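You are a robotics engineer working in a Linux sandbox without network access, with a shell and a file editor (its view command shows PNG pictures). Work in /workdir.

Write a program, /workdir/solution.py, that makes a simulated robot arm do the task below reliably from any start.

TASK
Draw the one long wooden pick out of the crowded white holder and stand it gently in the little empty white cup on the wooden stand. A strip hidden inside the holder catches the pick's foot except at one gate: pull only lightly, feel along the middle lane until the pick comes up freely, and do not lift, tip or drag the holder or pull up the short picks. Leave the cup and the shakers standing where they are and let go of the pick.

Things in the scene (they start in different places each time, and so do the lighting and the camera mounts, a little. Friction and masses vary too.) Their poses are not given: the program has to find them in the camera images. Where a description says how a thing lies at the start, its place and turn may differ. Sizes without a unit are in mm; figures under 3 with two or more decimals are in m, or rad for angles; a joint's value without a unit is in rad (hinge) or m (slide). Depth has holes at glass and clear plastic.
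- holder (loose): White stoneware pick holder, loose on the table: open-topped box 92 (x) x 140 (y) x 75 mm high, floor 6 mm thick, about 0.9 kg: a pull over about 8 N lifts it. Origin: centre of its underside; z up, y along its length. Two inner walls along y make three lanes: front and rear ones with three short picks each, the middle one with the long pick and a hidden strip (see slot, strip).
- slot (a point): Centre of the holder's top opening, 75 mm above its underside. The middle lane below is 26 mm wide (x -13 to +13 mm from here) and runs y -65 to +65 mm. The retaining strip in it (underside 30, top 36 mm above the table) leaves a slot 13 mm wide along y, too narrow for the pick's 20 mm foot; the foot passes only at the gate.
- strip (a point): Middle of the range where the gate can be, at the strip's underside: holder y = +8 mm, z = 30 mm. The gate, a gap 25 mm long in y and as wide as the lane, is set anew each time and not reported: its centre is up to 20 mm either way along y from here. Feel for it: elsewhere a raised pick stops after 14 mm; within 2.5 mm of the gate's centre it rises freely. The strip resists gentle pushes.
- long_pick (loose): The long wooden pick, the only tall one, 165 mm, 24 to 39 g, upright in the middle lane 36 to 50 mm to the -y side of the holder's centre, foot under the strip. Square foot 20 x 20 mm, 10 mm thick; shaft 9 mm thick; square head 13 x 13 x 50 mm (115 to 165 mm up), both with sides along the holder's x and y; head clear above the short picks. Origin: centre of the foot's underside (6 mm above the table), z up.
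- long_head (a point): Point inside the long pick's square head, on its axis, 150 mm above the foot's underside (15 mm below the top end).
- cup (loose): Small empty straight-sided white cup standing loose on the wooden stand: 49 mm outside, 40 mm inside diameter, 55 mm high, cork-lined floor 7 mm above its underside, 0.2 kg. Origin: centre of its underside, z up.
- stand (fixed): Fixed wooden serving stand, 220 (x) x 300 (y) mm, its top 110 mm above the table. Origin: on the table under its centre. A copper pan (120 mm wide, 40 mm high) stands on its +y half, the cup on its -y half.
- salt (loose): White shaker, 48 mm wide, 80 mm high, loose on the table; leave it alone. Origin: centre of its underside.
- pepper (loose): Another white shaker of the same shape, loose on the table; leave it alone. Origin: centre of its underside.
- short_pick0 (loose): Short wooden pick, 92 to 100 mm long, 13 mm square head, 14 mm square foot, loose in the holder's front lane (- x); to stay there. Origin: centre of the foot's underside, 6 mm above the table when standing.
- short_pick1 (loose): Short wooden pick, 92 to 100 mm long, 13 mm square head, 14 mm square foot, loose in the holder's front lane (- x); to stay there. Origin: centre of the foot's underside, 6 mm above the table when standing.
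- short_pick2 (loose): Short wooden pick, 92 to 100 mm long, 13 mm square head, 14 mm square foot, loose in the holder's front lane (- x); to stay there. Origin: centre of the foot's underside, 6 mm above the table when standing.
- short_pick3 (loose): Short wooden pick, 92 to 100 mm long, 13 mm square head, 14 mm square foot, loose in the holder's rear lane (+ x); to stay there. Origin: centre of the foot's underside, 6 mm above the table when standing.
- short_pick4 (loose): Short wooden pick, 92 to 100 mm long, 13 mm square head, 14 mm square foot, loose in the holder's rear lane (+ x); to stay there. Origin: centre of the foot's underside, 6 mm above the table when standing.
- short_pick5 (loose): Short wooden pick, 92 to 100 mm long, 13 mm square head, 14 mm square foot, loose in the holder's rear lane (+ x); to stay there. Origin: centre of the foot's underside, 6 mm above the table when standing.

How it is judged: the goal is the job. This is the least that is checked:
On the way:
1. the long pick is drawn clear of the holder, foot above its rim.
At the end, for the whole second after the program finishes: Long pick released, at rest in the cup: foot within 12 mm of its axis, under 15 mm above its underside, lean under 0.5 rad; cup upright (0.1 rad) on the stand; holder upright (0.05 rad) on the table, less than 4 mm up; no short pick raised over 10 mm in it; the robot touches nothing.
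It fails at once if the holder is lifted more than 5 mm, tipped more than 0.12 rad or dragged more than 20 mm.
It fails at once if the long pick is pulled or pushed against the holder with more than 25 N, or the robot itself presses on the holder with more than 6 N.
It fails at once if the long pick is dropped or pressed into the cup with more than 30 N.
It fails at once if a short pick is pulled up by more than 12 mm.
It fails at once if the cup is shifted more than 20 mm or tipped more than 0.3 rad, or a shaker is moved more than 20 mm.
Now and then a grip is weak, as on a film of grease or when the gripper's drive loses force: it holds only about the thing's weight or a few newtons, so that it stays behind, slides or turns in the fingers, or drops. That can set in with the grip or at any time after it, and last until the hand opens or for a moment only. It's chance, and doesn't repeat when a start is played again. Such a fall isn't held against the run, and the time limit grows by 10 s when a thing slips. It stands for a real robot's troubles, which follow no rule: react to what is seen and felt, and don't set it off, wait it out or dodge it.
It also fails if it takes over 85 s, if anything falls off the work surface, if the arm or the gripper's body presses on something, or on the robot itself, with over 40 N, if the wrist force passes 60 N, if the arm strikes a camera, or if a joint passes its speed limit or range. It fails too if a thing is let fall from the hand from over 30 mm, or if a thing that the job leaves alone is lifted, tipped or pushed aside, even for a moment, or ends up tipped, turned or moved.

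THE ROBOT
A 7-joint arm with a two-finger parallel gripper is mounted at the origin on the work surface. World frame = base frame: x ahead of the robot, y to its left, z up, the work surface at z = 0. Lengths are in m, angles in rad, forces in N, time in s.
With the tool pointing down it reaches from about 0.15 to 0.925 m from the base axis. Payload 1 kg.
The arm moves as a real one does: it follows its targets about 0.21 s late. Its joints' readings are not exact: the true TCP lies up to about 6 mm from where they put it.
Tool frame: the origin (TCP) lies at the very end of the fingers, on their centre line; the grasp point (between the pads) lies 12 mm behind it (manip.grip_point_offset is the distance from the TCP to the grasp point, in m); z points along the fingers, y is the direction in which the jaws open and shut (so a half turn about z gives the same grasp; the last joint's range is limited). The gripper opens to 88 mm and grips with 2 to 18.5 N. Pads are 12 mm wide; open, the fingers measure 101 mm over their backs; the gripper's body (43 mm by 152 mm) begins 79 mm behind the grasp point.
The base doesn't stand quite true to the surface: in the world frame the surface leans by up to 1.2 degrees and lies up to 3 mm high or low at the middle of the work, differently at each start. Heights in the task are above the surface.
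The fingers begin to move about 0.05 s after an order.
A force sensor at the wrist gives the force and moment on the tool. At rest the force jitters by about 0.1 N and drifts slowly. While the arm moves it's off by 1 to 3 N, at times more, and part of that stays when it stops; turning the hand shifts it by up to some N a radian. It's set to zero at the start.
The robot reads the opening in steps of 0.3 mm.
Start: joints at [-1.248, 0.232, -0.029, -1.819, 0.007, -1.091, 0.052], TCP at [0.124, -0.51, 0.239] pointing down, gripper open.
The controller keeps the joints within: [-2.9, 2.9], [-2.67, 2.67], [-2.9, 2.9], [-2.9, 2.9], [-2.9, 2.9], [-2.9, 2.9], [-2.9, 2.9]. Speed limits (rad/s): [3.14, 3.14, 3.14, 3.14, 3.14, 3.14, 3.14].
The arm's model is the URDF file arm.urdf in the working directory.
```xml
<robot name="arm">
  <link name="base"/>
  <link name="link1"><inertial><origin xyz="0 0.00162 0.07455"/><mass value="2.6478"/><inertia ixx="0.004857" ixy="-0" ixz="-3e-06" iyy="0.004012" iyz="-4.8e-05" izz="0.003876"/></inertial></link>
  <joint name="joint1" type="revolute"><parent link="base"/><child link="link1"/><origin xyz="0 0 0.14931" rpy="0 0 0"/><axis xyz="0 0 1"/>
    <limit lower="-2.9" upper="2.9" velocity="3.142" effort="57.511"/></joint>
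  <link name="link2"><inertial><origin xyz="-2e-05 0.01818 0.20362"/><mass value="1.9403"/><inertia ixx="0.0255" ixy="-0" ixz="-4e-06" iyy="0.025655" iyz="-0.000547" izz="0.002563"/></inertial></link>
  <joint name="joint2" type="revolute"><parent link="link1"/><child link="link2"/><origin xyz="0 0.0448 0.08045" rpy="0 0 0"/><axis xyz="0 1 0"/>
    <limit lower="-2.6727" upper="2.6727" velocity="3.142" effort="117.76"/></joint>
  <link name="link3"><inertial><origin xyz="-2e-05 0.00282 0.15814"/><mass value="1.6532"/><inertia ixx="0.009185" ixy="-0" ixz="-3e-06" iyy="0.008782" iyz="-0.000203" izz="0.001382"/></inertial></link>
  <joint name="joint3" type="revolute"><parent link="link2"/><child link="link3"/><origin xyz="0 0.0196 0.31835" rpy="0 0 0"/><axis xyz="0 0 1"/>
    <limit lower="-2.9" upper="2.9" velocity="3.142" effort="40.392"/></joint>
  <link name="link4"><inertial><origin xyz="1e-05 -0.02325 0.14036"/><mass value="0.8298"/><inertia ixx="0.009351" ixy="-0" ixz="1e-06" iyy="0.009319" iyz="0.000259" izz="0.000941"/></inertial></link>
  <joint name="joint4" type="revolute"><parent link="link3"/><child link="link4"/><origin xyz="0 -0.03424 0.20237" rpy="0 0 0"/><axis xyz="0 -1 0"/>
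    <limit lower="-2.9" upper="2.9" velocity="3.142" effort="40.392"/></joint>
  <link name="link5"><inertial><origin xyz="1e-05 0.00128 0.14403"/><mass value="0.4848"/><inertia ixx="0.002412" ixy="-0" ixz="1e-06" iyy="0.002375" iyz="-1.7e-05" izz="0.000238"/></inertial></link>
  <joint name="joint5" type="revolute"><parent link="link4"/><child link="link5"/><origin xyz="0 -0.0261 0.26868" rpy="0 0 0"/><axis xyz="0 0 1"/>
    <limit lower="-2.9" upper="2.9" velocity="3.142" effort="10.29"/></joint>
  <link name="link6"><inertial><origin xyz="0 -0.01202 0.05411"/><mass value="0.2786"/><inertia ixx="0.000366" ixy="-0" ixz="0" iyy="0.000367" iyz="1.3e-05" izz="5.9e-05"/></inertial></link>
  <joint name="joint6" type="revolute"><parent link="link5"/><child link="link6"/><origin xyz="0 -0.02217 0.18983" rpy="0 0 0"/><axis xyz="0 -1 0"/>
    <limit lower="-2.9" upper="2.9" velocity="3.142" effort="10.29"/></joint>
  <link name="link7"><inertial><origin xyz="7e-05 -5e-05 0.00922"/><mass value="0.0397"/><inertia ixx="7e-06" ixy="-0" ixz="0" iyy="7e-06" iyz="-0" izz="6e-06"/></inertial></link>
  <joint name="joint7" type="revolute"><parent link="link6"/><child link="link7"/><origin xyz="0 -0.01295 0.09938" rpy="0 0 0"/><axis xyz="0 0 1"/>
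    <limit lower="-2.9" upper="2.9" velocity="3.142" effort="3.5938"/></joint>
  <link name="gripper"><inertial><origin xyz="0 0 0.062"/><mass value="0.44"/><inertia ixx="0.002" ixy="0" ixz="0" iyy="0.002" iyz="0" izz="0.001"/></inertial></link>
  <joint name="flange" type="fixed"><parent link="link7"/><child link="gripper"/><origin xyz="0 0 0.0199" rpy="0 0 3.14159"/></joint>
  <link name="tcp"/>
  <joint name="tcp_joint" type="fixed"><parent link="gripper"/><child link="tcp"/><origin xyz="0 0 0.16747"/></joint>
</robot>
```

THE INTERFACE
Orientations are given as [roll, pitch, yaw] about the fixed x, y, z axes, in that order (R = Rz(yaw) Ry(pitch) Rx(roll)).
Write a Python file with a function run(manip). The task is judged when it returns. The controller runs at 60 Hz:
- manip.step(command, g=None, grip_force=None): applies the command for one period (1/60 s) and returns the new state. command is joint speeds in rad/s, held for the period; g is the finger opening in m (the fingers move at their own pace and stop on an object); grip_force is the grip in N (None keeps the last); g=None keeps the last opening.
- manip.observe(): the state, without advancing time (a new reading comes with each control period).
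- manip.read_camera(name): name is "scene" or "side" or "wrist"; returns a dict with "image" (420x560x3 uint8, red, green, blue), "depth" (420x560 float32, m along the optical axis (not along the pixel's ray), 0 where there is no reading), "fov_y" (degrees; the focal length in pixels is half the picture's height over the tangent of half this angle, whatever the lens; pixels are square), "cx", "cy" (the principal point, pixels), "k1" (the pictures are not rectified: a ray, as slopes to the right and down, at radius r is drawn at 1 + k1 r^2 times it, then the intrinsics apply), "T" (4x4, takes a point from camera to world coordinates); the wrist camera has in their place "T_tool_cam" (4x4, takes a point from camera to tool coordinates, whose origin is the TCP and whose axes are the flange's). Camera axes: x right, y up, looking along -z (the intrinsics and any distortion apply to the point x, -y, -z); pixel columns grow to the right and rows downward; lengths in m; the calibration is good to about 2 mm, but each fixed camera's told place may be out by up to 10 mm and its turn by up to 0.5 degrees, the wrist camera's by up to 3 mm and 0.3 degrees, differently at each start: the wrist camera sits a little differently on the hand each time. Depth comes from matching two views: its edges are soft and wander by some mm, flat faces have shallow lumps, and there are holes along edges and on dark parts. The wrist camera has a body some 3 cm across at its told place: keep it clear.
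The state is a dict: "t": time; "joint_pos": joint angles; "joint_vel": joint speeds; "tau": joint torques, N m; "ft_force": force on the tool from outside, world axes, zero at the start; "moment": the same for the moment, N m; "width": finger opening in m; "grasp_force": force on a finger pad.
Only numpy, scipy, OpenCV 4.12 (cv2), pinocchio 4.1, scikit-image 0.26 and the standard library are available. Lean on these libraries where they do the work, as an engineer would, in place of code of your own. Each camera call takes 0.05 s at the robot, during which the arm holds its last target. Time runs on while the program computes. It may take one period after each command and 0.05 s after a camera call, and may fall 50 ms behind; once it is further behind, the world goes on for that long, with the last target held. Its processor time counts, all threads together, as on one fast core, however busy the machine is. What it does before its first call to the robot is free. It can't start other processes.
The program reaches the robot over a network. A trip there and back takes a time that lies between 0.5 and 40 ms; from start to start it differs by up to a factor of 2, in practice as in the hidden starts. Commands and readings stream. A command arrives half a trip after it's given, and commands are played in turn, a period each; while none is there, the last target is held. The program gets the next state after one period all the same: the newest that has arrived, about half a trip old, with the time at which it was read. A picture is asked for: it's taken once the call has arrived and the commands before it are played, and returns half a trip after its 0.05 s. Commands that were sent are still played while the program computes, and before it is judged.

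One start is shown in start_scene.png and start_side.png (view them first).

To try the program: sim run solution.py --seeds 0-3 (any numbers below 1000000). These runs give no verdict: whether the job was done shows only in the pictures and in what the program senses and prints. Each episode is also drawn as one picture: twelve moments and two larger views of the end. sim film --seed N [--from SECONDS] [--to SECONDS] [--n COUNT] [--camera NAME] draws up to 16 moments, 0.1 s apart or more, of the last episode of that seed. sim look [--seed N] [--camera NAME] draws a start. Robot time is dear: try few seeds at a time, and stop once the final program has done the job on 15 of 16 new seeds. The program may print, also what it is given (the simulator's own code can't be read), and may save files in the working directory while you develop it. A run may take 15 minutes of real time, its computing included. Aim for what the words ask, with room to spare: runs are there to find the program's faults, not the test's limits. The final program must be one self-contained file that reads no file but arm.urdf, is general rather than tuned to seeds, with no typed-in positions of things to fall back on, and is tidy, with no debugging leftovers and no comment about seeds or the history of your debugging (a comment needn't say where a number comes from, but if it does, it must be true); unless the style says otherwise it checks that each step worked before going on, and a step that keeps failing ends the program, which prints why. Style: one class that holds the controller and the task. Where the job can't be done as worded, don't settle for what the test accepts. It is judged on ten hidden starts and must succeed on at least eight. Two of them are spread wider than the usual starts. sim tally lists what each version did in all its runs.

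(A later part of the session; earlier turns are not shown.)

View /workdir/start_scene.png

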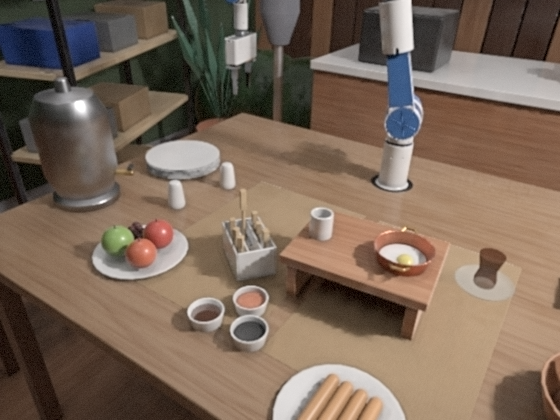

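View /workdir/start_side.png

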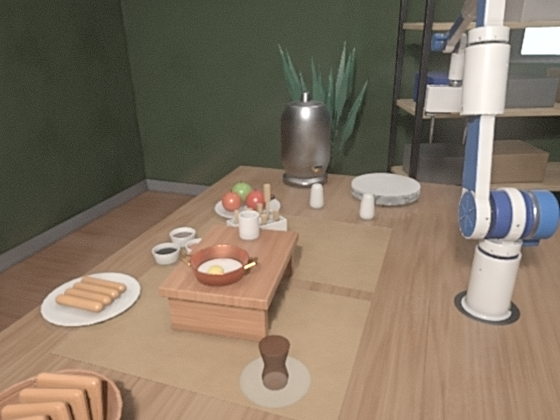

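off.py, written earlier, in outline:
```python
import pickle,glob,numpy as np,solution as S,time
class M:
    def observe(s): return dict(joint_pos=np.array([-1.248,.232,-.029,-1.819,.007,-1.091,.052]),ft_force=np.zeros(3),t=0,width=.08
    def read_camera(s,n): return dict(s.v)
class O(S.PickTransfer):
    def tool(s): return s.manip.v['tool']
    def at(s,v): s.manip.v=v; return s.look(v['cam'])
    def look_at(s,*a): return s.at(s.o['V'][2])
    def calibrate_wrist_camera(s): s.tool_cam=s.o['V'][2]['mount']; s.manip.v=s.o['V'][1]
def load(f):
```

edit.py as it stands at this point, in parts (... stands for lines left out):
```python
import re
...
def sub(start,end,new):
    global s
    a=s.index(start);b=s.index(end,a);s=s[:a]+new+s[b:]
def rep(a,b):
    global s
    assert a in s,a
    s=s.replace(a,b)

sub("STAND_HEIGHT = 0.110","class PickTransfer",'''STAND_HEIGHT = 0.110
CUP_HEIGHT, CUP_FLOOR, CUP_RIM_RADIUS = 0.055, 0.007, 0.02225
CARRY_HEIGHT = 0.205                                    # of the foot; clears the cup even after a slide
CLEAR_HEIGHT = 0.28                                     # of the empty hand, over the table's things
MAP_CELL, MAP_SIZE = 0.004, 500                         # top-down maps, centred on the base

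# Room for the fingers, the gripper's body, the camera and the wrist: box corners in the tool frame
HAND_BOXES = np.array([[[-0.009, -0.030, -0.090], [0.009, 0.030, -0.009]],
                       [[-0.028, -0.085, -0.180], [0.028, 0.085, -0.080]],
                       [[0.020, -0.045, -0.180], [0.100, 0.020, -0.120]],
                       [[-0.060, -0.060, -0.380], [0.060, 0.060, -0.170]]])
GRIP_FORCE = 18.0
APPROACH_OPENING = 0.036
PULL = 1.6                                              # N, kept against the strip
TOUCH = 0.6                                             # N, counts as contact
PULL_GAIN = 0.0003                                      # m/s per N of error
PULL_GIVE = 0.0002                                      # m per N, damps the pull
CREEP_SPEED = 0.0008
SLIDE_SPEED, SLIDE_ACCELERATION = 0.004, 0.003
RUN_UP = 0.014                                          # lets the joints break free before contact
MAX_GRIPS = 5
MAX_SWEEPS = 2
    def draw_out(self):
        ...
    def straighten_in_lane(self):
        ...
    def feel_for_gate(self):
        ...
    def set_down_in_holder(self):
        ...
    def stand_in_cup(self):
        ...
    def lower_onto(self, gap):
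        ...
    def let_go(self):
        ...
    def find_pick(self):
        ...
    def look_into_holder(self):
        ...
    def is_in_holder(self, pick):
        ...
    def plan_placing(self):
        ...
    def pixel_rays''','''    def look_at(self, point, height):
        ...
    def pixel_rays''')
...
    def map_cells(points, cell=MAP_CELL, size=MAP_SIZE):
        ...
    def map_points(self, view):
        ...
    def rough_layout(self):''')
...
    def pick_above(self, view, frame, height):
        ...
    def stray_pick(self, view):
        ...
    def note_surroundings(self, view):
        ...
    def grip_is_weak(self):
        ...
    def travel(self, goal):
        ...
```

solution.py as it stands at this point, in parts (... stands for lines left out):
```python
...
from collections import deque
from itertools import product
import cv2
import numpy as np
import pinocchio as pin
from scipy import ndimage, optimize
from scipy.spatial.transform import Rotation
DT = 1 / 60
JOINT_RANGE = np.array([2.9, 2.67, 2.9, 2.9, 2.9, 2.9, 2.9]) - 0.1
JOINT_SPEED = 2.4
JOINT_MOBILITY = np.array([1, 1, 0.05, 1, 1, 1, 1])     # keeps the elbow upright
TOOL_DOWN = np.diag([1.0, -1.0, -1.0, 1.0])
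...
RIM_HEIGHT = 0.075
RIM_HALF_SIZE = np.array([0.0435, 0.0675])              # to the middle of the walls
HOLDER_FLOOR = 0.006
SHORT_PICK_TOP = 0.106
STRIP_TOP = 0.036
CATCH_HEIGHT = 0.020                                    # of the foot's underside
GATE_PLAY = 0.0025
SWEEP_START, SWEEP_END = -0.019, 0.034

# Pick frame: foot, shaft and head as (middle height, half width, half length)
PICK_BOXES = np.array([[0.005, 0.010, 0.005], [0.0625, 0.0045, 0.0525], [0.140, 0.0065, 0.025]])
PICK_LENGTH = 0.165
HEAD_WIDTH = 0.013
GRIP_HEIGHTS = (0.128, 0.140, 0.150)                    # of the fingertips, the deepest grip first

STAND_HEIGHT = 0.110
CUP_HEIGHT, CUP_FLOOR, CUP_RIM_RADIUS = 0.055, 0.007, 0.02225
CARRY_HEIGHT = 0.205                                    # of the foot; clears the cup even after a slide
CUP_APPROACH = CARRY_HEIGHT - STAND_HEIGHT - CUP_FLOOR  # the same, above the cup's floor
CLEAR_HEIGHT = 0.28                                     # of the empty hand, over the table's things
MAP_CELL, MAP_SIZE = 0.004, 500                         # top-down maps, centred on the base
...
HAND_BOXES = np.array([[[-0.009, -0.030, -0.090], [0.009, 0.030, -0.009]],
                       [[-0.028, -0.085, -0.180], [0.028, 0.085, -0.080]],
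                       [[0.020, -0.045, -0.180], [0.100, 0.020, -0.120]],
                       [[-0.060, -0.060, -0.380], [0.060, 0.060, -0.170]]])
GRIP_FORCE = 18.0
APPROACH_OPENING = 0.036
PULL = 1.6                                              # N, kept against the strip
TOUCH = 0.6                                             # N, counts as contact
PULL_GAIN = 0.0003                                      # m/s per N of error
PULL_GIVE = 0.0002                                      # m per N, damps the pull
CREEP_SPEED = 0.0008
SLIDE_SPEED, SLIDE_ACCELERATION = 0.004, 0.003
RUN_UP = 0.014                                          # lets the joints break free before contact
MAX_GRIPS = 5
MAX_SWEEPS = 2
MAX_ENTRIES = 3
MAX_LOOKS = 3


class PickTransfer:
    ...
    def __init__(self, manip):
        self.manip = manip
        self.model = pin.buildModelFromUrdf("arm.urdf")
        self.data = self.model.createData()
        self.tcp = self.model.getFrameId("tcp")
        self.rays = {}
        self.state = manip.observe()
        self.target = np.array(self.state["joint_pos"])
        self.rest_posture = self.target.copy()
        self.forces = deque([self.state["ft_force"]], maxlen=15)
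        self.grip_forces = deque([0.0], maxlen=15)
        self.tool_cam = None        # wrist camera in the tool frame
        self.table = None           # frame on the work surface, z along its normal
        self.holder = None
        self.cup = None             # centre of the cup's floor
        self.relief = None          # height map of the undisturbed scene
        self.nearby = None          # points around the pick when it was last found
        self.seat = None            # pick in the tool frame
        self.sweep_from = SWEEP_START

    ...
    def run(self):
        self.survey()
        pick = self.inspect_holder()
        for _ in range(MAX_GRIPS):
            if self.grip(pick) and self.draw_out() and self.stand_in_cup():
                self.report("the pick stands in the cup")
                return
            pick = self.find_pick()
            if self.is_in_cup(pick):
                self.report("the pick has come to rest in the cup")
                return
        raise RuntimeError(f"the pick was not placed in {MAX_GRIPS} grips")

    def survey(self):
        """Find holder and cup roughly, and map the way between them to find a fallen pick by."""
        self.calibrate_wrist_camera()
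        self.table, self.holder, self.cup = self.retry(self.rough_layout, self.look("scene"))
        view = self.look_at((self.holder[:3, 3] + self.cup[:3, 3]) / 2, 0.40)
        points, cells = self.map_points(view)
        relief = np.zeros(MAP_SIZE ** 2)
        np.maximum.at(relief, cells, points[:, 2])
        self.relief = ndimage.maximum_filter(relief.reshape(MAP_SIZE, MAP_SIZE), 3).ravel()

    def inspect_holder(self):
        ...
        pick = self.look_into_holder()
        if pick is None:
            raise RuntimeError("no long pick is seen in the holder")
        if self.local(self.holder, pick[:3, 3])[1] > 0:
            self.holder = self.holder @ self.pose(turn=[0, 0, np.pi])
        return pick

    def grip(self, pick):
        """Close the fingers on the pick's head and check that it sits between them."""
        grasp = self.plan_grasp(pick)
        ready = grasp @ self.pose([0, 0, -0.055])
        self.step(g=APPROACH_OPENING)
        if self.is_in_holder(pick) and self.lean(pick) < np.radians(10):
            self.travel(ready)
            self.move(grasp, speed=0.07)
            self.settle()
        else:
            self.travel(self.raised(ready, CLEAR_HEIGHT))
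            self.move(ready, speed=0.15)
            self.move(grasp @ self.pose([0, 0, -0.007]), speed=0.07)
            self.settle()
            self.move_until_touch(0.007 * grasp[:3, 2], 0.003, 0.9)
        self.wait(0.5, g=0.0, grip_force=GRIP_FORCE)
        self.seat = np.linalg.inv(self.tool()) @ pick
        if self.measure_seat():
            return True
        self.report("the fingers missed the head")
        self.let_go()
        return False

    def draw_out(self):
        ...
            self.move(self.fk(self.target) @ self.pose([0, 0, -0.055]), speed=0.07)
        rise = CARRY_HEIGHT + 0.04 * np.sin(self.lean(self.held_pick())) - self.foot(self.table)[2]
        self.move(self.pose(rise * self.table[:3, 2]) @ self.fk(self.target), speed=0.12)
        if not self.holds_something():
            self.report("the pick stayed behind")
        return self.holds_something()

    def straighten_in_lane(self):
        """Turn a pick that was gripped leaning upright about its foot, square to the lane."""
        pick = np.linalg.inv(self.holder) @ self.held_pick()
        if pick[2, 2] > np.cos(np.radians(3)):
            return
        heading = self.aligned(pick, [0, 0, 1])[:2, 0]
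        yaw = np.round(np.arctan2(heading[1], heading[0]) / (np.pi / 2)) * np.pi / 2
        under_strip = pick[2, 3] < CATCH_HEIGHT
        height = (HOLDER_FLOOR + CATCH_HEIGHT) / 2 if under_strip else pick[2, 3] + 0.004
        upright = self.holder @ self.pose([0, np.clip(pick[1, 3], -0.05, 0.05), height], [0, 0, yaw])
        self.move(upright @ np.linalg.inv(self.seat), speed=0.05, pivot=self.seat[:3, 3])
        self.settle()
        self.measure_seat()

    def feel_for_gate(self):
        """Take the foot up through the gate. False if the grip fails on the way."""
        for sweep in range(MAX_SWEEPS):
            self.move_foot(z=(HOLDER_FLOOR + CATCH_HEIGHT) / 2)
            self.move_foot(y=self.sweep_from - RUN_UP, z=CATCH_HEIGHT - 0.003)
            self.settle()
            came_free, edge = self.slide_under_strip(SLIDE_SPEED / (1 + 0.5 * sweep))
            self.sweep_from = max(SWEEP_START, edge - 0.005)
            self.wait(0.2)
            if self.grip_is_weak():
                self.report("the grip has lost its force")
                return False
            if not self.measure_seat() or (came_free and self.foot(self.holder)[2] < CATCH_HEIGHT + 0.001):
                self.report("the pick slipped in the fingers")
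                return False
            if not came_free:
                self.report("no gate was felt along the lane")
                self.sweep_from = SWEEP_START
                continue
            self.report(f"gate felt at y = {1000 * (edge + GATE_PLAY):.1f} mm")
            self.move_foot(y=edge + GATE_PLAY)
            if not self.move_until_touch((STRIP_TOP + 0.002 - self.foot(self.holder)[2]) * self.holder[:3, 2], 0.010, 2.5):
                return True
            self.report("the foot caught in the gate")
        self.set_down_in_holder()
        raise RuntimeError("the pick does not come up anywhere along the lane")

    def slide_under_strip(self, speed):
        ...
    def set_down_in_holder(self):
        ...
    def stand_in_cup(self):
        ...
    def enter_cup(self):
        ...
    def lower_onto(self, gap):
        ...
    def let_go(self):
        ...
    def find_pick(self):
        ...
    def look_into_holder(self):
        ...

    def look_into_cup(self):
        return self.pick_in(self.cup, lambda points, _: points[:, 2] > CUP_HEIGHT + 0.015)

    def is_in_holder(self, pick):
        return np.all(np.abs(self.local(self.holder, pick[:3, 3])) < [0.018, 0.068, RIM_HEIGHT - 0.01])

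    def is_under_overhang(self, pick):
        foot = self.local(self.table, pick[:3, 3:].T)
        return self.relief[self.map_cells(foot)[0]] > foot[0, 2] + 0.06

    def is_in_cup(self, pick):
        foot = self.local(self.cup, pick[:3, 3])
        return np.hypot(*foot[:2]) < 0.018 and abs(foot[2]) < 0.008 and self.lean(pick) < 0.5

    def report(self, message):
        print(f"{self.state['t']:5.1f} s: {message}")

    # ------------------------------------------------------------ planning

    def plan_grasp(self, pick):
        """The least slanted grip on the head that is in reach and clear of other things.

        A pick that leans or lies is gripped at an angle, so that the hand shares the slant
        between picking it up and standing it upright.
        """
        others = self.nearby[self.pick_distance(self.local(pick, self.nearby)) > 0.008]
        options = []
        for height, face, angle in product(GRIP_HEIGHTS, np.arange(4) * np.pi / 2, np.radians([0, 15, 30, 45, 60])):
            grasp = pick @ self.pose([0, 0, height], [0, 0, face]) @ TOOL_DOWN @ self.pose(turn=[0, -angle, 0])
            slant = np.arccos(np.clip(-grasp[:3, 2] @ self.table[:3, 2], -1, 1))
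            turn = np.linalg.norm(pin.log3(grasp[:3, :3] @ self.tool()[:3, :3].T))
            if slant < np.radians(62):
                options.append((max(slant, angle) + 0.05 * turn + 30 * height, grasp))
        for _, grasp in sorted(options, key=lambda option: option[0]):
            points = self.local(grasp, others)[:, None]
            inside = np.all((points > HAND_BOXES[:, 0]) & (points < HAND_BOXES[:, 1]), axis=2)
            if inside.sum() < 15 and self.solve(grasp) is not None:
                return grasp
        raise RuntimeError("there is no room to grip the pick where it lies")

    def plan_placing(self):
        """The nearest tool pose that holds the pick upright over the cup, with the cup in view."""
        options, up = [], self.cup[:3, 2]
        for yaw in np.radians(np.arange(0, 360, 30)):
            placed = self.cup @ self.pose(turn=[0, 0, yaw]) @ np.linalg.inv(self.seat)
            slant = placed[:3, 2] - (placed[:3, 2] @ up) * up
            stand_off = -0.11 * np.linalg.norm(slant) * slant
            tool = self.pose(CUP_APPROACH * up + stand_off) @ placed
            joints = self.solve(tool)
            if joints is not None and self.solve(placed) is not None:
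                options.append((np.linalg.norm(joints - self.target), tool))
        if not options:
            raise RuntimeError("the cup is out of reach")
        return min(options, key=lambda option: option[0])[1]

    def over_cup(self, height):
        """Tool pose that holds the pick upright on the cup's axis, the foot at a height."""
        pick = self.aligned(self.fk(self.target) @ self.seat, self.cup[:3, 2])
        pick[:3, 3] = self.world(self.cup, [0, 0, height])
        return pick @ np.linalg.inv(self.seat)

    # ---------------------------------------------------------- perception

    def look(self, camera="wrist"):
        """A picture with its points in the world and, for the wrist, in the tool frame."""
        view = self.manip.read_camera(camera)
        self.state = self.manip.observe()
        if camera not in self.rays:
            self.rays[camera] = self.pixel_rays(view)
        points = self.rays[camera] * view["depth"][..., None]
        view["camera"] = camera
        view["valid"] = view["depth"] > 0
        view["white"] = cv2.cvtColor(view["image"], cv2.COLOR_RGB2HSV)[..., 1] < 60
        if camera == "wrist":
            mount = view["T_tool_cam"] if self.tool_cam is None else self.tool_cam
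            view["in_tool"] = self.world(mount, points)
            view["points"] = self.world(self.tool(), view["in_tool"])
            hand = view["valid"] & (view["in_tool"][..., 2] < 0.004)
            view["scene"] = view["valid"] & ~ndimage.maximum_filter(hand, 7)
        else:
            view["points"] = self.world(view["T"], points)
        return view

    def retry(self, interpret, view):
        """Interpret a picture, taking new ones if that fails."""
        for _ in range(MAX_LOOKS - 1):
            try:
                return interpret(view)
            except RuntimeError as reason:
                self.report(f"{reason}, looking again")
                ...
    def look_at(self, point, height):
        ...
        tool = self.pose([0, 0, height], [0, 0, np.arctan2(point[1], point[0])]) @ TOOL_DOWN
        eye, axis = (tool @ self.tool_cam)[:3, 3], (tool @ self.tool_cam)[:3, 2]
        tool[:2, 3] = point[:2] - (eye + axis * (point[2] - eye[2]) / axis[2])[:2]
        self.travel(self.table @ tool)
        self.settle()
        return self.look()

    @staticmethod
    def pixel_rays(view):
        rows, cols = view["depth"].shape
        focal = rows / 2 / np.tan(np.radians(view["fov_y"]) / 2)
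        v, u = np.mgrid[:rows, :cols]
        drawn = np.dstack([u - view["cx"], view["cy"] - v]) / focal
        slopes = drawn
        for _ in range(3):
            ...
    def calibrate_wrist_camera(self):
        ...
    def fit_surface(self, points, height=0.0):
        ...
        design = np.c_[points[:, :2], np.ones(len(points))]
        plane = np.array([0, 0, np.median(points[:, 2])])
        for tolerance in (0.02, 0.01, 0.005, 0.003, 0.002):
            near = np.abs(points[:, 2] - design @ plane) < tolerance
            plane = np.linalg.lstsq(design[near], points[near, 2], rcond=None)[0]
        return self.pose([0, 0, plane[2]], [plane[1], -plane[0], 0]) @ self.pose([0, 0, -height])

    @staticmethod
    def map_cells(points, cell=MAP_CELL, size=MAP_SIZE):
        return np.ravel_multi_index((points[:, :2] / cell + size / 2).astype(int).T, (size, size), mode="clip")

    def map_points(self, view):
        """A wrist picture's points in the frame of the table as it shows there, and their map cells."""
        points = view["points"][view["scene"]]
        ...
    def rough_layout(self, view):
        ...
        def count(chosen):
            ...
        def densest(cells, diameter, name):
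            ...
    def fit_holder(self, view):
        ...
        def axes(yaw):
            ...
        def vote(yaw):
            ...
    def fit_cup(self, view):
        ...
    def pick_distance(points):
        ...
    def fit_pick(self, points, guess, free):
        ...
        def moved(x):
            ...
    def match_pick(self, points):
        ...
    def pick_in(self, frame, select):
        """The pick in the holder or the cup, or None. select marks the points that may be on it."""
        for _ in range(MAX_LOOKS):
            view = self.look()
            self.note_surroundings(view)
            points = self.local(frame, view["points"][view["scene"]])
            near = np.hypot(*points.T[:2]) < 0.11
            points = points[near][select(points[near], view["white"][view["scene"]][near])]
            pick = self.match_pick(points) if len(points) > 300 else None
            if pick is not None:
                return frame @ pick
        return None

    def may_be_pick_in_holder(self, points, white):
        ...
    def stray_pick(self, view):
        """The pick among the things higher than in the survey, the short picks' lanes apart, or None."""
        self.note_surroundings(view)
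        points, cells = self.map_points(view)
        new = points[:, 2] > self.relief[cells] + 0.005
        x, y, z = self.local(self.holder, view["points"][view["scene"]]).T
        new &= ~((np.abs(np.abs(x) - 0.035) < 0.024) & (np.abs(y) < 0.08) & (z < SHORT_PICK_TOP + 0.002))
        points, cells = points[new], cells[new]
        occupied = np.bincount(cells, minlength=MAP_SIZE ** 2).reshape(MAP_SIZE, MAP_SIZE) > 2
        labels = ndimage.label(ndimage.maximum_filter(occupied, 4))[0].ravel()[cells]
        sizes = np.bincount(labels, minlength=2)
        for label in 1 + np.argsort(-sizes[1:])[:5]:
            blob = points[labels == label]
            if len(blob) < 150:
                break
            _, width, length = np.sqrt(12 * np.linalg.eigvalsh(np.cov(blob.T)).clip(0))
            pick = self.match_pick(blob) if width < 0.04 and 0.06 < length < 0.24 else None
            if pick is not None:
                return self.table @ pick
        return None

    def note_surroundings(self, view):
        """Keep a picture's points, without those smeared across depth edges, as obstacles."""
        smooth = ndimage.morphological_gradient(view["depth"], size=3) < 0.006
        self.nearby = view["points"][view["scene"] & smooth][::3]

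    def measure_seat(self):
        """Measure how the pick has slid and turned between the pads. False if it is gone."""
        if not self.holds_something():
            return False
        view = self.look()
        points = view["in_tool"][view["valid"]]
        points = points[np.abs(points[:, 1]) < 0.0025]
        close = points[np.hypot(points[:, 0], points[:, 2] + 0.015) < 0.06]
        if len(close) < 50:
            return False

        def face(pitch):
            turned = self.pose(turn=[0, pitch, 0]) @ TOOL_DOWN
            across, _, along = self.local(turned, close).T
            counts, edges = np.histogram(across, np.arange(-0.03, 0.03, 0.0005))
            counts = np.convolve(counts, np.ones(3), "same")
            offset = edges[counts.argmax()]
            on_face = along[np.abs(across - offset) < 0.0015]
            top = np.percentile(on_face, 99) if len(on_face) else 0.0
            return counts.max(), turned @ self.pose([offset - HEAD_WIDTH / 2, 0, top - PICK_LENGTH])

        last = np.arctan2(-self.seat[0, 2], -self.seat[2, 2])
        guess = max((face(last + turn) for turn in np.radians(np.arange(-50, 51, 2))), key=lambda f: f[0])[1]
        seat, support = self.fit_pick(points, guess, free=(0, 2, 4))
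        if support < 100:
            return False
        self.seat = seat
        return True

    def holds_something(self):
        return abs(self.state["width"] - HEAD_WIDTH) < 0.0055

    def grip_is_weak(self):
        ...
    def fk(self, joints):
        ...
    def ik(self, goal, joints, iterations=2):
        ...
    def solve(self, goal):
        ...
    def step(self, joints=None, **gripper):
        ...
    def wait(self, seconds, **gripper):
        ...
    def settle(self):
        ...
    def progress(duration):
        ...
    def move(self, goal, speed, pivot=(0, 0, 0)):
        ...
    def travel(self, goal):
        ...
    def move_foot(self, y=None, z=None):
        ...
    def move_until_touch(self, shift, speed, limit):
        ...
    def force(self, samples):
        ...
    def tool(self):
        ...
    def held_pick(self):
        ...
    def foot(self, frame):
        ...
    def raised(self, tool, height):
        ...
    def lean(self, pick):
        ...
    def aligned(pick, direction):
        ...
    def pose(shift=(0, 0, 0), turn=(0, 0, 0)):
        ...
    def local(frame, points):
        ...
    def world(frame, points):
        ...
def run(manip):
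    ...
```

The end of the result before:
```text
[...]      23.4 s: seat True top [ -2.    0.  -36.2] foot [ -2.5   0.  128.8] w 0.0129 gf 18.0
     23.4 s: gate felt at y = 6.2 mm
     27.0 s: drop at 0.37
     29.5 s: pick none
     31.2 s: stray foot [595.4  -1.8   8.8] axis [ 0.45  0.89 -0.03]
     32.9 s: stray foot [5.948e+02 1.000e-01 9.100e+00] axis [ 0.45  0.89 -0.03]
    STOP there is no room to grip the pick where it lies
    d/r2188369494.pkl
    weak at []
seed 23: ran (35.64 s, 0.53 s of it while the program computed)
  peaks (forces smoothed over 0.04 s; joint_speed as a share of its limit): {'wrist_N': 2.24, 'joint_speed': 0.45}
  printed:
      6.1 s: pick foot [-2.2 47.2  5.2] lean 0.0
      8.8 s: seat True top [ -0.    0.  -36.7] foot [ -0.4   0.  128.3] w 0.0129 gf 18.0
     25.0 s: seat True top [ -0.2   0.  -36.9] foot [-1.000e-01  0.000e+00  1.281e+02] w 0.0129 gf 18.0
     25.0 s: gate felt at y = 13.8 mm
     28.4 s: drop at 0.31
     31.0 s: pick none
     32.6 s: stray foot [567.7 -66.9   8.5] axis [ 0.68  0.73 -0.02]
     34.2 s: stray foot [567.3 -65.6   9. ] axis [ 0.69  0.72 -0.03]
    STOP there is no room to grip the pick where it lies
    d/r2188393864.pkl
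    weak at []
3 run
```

```bash
cd /workdir; python - <<'E'
import pickle,numpy as np,cv2
cv2.imwrite('m.png',np.hstack([pickle.load(open(f'd/r{n}.pkl','rb'))['V'][-1]['image'][...,::-1] for n in(2188402411,2188369494,2188393864)]))
E
```

View /workdir/m.png

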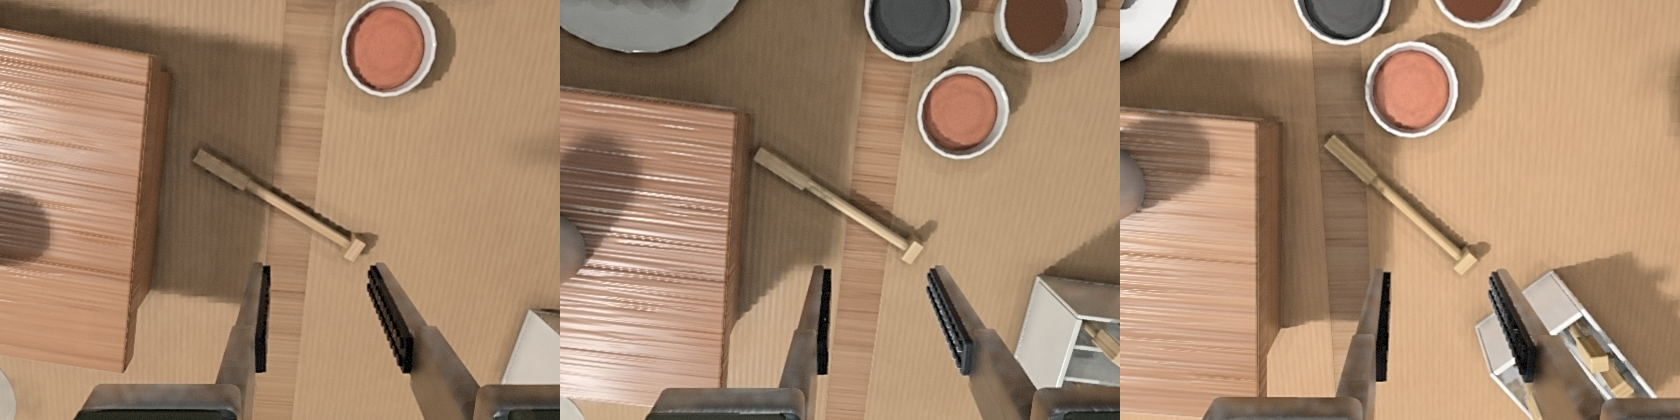

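```bash
cd /workdir; cat > edit6.py <<'E'
exec(open('edit.py').read().split('sub("STAND_HEIGHT')[0])
rep('''            if self.grip(pick) and self.draw_out() and self.stand_in_cup():
''','''            grasp = self.plan_grasp(pick)
            if grasp is None:
                self.lay_in_the_open(pick)
            elif self.grip(pick, grasp) and self.draw_out() and self.stand_in_cup():
''')
sub("    def grip(self, pick):","    def straighten_in_lane",'''    def grip(self, pick, grasp):
        """Grip the pick's head and check that it sits between the fingers."""
        self.close_on(pick, grasp)
        if self.measure_seat():
            return True
        self.report("the fingers missed the head")
        self.let_go()
        return False

    def close_on(self, pick, grasp):
        """Approach along the fingers and close them, feeling the way unless the pick stands free."""
        ready = grasp @ self.pose([0, 0, -0.055])
        self.step(g=APPROACH_OPENING)
        if self.is_in_holder(pick) and self.lean(pick) < np.radians(10):
            self.travel(ready)
            self.move(grasp, speed=0.07)
            self.settle()
        else:
            self.travel(self.raised(ready, CLEAR_HEIGHT))
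            self.move(ready, speed=0.2)
            self.move(grasp @ self.pose([0, 0, -0.005]), speed=0.07)
            self.settle()
            self.move_until_touch(0.005 * grasp[:3, 2], 0.004, 0.9)
        self.wait(0.5, g=0.0, grip_force=GRIP_FORCE)
        self.seat = np.linalg.inv(self.tool()) @ pick

    def draw_out(self):
        """Bring the gripped pick up to carrying height, through the gate if it is in the holder."""
        if self.is_in_holder(self.held_pick()):
            self.straighten_in_lane()
            if self.foot(self.holder)[2] < CATCH_HEIGHT + 0.002 and not self.feel_for_gate():
                self.set_down_in_holder()
                return False
        else:
            self.pull_from_under_overhang()
        return self.lift()

    def lift(self):
        """Raise the pick to carrying height, with room to swing upright. False if it stays behind."""
        rise = CARRY_HEIGHT + 0.03 * np.sin(self.lean(self.held_pick())) - self.foot(self.table)[2]
        self.move(self.pose(rise * self.table[:3, 2]) @ self.fk(self.target), speed=0.12)
        if not self.holds_something():
            self.report("the pick stayed behind")
        return self.holds_something()

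    def pull_from_under_overhang(self):
        """Draw a fallen pick back along its length if one of its ends lies under something."""
        pick = self.held_pick()
        ends = self.local(self.table, self.world(pick, [[0, 0, 0], [0, 0, PICK_LENGTH]]))
        covered = self.relief[self.map_cells(ends)] > ends[:, 2] + 0.06
        if covered.sum() == 1:
            away = pick[:3, 2] if covered[0] else -pick[:3, 2]
            self.move_until_touch(0.04 * away + 0.015 * self.table[:3, 2], 0.03, 3.0)

    def lay_in_the_open(self, pick):
        """Move a fallen pick, gripped square to its length, to where its head can be gripped."""
        grasp, place = self.plan_relaying(pick)
        self.report("moving the fallen pick to where there is room to grip it")
        self.close_on(pick, grasp)
        self.pull_from_under_overhang()
        if not self.lift():
            return
        release = place @ np.linalg.inv(self.seat)
        self.travel(self.raised(release, self.local(self.table, self.tool()[:3, 3])[2]))
        if self.holds_something():
            self.move(self.pose(0.005 * self.table[:3, 2]) @ release, speed=0.15)
            self.settle()
            self.lower_onto(0.004)
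        self.let_go()

''')
sub("    def is_under_overhang","    def is_in_cup","")
sub("    def plan_grasp(self","    def plan_placing",'''    def plan_grasp(self, pick):
        """The least slanted grip on the head that is in reach and clear of other things, or None.

        A pick that leans or lies is gripped at an angle, so that the hand shares the slant
        between picking it up and standing it upright.
        """
        options = []
        for height, face, angle in product(GRIP_HEIGHTS, np.arange(4) * np.pi / 2, np.radians([0, 15, 30, 45, 60])):
            grasp = self.grasp_pose(pick, height, face, angle)
            if self.slant(grasp) < np.radians(62):
                options.append((max(self.slant(grasp), angle) + 0.05 * self.turn_to(grasp) + 30 * height, grasp))
        options.sort(key=lambda option: option[0])
        obstacles = self.obstacles(pick)
        return next((grasp for _, grasp in options if self.has_room(grasp, obstacles)), None)

    def plan_relaying(self, pick):
        """A grip square to a fallen pick, and the nearest pose on the table with room all around."""
        obstacles = self.obstacles(pick)
        grasps = [self.grasp_pose(pick, height, face, np.pi / 2) @ self.pose([0, 0, 0.004])
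                  for height, face in product((0.085, 0.06, 0.035), np.arange(4) * np.pi / 2)]
        grasps += [grasp @ self.pose(turn=[0, 0, np.pi]) for grasp in grasps]
        grasps = [grasp for grasp in grasps if self.slant(grasp) < np.radians(45)]
        middle = self.world(pick, [0, 0, PICK_LENGTH / 2])
        grasps.sort(key=lambda grasp: np.linalg.norm(grasp[:3, 3] - middle) + 0.005 * self.turn_to(grasp))
        grasp = next((grasp for grasp in grasps if self.has_room(grasp, obstacles)), None)
        if grasp is None or self.is_in_holder(pick):
            raise RuntimeError("there is no room to grip the pick where it lies")

        x, y, _ = self.local(self.table, middle)
        heading = np.arctan2(*(pick[:3, 2] @ self.table[:3, :2])[::-1])
        shifts = np.linspace(-0.12, 0.12, 7)
        moves = sorted(product(shifts, shifts, np.radians(np.arange(-180, 180, 30))),
                       key=lambda move: np.hypot(*move[:2]) + 0.04 * abs(move[2]))
        blocked = ndimage.maximum_filter(self.relief.reshape(MAP_SIZE, MAP_SIZE), 13).ravel() > 0.008
        axis = np.linspace([0, 0, 0], [0, 0, PICK_LENGTH], 8)
        for dx, dy, turn in moves:
            place = (self.pose([x + dx, y + dy, LYING_HEIGHT], [0, 0, heading + turn])
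                     @ self.pose([-PICK_LENGTH / 2, 0, 0], [0, np.pi / 2, 0]))
            if blocked[self.map_cells(self.world(place, axis))].any():
                continue
            place = self.table @ place
            regrips = [self.grasp_pose(place, GRIP_HEIGHTS[0], face, np.pi / 4) for face in (0, np.pi)]
            if (self.has_room(min(regrips, key=self.slant), obstacles, 0.008)
                    and self.has_room(place @ np.linalg.inv(pick) @ grasp, obstacles)):
                return grasp, place
        raise RuntimeError("there is no free place to lay the pick")

    def grasp_pose(self, pick, height, face, angle):
        """Fingertips on the pick's axis, the hand tipped by an angle away from the head's end."""
        return pick @ self.pose([0, 0, height], [0, 0, face]) @ TOOL_DOWN @ self.pose(turn=[0, -angle, 0])

    def obstacles(self, pick):
        """Points on things other than the pick and the table."""
        points = np.vstack([self.nearby, self.tall_things])
        points = points[self.local(self.table, points)[:, 2] > 0.005]
        return points[self.pick_distance(self.local(pick, points)) > 0.008]

    def has_room(self, tool, obstacles, margin=0.0):
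        """Whether the hand is clear of the obstacles in a pose, and the arm can get there from above."""
        points = self.local(tool, obstacles)
        points = points[np.abs(points[:, :2]).max(axis=1) < 0.11, None]
        inside = np.all((points > HAND_BOXES[:, 0] - margin) & (points < HAND_BOXES[:, 1] + margin), axis=2)
        above = self.raised(tool @ self.pose([0, 0, -0.055]), CLEAR_HEIGHT)
        return inside.sum() < 15 and self.solve(tool) is not None and self.solve(above) is not None

''')
rep('''        self.table, self.holder, self.cup = self.retry(self.rough_layout, self.look("scene"))
''','''        scene = self.look("scene")
        self.table, self.holder, self.cup = self.retry(self.rough_layout, scene)
        points = self.solid_points(scene)
        self.tall_things = points[(points[:, 2] > 0.21) & (np.linalg.norm(points, axis=1) < 1.2)]
''')
sub("    def note_surroundings","    def measure_seat",'''    @staticmethod
    def solid_points(view):
        """A sample of a picture's points, without those smeared across depth edges."""
        smooth = ndimage.morphological_gradient(view["depth"], size=3) < 0.02 * view["depth"]
        return view["points"][view["scene"] & smooth][::3]

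''')
rep("self.note_surroundings(view)","self.nearby = self.solid_points(view)")
rep('''            view["points"] = self.world(view["T"], points)
''','''            view["points"] = self.world(view["T"], points)
            view["scene"] = view["valid"]
''')
rep("        self.seat = None ","        self.tall_things = None     # points on things that reach above the wrist camera's views\n        self.seat = None ")
rep("HEAD_WIDTH = 0.013\n","HEAD_WIDTH = 0.013\nLYING_HEIGHT = 0.0083                                   # of the axis at mid-length\n")
rep('''        return abs(self.state["width"] - HEAD_WIDTH) < 0.0055''','''        return 0.006 < self.state["width"] < 0.0185''')
rep('''    @staticmethod
    def aligned''','''    def slant(self, tool):
        return np.pi - self.lean(tool)

    def turn_to(self, tool):
        return np.linalg.norm(pin.log3(tool[:3, :3] @ self.tool()[:3, :3].T))

    @staticmethod
    def aligned''')
rep('''            if not self.move_until_touch((STRIP_TOP + 0.002 - self.foot(self.holder)[2]) * self.holder[:3, 2], 0.010, 2.5):
''','''            rise = STRIP_TOP + 0.002 - self.foot(self.holder)[2]
            if not self.move_until_touch(rise * self.holder[:3, 2], 0.010, 2.5):
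''')
rep("MAX_GRIPS = 5","MAX_GRIPS = 6")
open('solution.py','w').write(s)
E
python edit6.py; cat > off2.py <<'E'
from off import *
for n in(2188402411,2188369494,2188393864,2180969070):
    d=load(f'd/r{n}.pkl');V=d.o['V'];d.fit_holder(d.at(V[3]));p=d.stray_pick(d.at(V[-1]));t=time.time()
    print(d.plan_grasp(p),time.time()-t)
    try:
        g,pl=d.plan_relaying(p);print((np.linalg.inv(p)@g)[:3,3]*1000,d.local(d.table,g[:3,3])*1000,p[:3,3]*1000,pl[:3,3]*1000,p[:3,2],pl[:3,2],p[:3,0],pl[:3,0],time.time()-t)
    except RuntimeError as e:print(e)
E
python off2.py; python off.py | cut -c1-150
```

```text
None 0.040396928787231445
[ 4.  0. 85.] [589.3  57.6   3.2] [551.5 -18.3   7.8] [542.7  84.3   6. ] [ 0.4  0.9 -0. ] [ 0.6 -0.8 -0. ] [-0. -0. -1.] [-0. -0. -1.] 0.2332146167755127
None 0.04881477355957031
[ 4.  0. 85.] [632.8  75.6   3.2] [594.7  -0.2   2.2] [586.5  22.5   1.4] [ 0.4  0.9 -0. ] [ 0.5 -0.8  0. ] [-0. -0. -1.] [-0. -0. -1.] 0.36588501930236816
None 0.0399169921875
[ 4.  0. 85.] [625.7  -4.2   3.2] [567.3 -65.8  11.9] [524.1  50.8   9.8] [ 0.7  0.7 -0. ] [ 0.7 -0.7  0. ] [-0. -0. -1.] [ 0. -0. -1.] 0.08776211738586426
None 0.04098057746887207
there is no room to grip the pick where it lies
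d/r2176486146.pkl [9.2 7.7] [-0. -0.] (array([-0.9, 38.7,  5.2]), np.float64(0.0)) [ -0.9  38.7 133.2] -1.0
d/r2176608366.pkl [-8.1  0.1] [-0.  0.] (array([ 1.8, 42.8,  4.9]), np.float64(0.0)) [  1.8  42.8 132.9] 1.0
d/r2177833041.pkl [-8. -0.] [ 0.1 -0. ] (array([ 1.7, 43.1,  4.9]), np.float64(0.0)) [  1.7  43.1 132.9] 1.0
d/r2177892316.pkl [-2.4  1.2] [0.  0.1] (array([ -1.3, -44.1,   5.6]), np.float64(0.0)) [ -1.3 -44.1 133.6] -1.0
d/r2177902992.pkl [4.2 7.6] [-0.  0.] (array([-1. , 38.9,  5.4]), np.float64(0.0)) [ -1.   38.9 133.4] -1.0
d/r2180969070.pkl [-6.2  4.7] [0.  0.1] (array([ -0.6, -40.4,   5.4]), np.float64(0.0)) [ -0.6 -40.4 133.4] -1.0
d/r2181330175.pkl [ 7. -2.] [ 0.1 -0.1] (array([-1.9, 49.5,  4.5]), np.float64(0.0)) [ -1.9  49.5 132.5] -1.0
d/r2182359522.pkl [-2.4 -8.5] [0. 0.] (array([ -1.8, -39.7,   5. ]), np.float64(0.0)) [ -1.8 -39.7 133. ] -1.0
d/r2182382657.pkl [8.5 4.7] [-0. -0.] (array([ -0.1, -38.1,   5.3]), np.float64(0.0)) [ -0.1 -38.1 133.3] -1.0
d/r2182431532.pkl [-16.2   0.7] [-0.  0.] (array([ -1.3, -43.8,   5.3]), np.float64(0.0)) [ -1.3 -43.8 133.3] -1.0
d/r2182579476.pkl [-5.1 12.1] [0.  0.1] (array([  2.2, -49.6,   5.3]), np.float64(0.0)) [  2.2 -49.6 133.3] 1.0
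d/r2182917626.pkl [3.  6.7] [0. 0.] (array([ -1.7, -40.1,   4.6]), np.float64(0.0)) [ -1.7 -40.1 132.6] -1.0
d/r2182942523.pkl [ 4.4 -3.3] [ 0. -0.] (array([ -0.1, -41.6,   5.1]), np.float64(0.0)) [ -0.1 -41.6 133.1] -1.0
d/r2183069717.pkl [-1.8 -2.3] [0. 0.] (array([ -0.6, -39.1,   5.5]), np.float64(0.0)) [ -0.6 -39.1 133.5] -1.0
d/r2183150410.pkl [3.3 1.4] [-0.  -0.1] (array([-0.6, 40.3,  5. ]), np.float64(0.0)) [ -0.6  40.3 133. ] -1.0
d/r2183986429.pkl [-5.1 13.4] [-5.1 13.4] (array([ 2. , 44.1,  4.6]), np.float64(0.0)) [  2.   44.1 132.6] 0.0
d/r2184569446.pkl [-0.3 -3.9] [0.1 0. ] (array([-0.5, 38.2,  5.6]), np.float64(0.0)) [ -0.5  38.2 133.6] -1.0
d/r2184598987.pkl [7.9 4.2] [0.2 0.4] (array([ -0.8, -39.5,   5. ]), np.float64(0.0)) [ -0.8 -39.5 133. ] -1.0
d/r2185310929.pkl [-1.2  1.5] [-0.   0.2] (array([ -1.5, -41.5,   5.5]), np.float64(0.0)) [ -1.5 -41.5 133.5] -1.0
d/r2187191268.pkl [-9.8 12.4] [-0.3  0.1] (array([ 3. , 43.9,  4.4]), np.float64(0.0)) [  3.   43.9 132.4] 1.0
d/r2187201730.pkl [ 2.7 -0.7] [-0.1  0.2] (array([ -0.2, -39.6,   4.9]), np.float64(0.0)) [ -0.2 -39.6 132.9] -1.0
d/r2187308401.pkl [-1.1  1.6] [0.1 0.3] (array([ -1.5, -41.7,   5.5]), np.float64(0.0)) [ -1.5 -41.7 133.5] -1.0
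d/r2187448371.pkl [-2.   9.9] [0.2 0.4] (array([-0.5, 48.5,  5.4]), np.float64(0.0)) [ -0.5  48.5 133.4] -1.0
d/r2188369494.pkl [ 7.3 -4.7] [0. 0.] (array([  0. , -37.7,   5.3]), np.float64(0.0)) [  0.  -37.7 133.3] -1.0
d/r2188393864.pkl [-2.7 -3.6] [0. 0.] (array([-2.2, 47.6,  5.2]), np.float64(0.0)) [ -2.2  47.6 133.2] -1.0
d/r2188402411.pkl [-1.8  3.2] [0. 0.] (array([-0.2, 44.1,  5.1]), np.float64(0.0)) [ -0.2  44.1 133.1] 1.0
(array([ -9. , -60.4,  13.4]), np.float64(61.6))
[[-86.6   0.   50.   -0. ]
 [  0.  100.   -0.   -0. ]
 [-50.   -0.  -86.6  12.8]
 [  0.    0.    0.  100. ]] 0.013759613037109375
None
None
(array([  1.3, -60.4,  13. ]), np.float64(61.5))
None
(array([-10.8, 229.9,   7.9]), np.float64(91.2))
(array([ -9.8, 228.2,   7.9]), np.float64(91.1))
Traceback (most recent call last):
  File "/workdir/off.py", line 25, in <module>
    try:print(np.linalg.inv(p)@d.plan_grasp(p)*100)
              ~~~~~~~~~~~~~~~~^~~~~~~~~~~~~~~~
ValueError: matmul: Input operand 1 does not have enough dimensions (has 0, gufunc core with signature (n?,k),(k,m?)->(n?,m?) requires 1)
```

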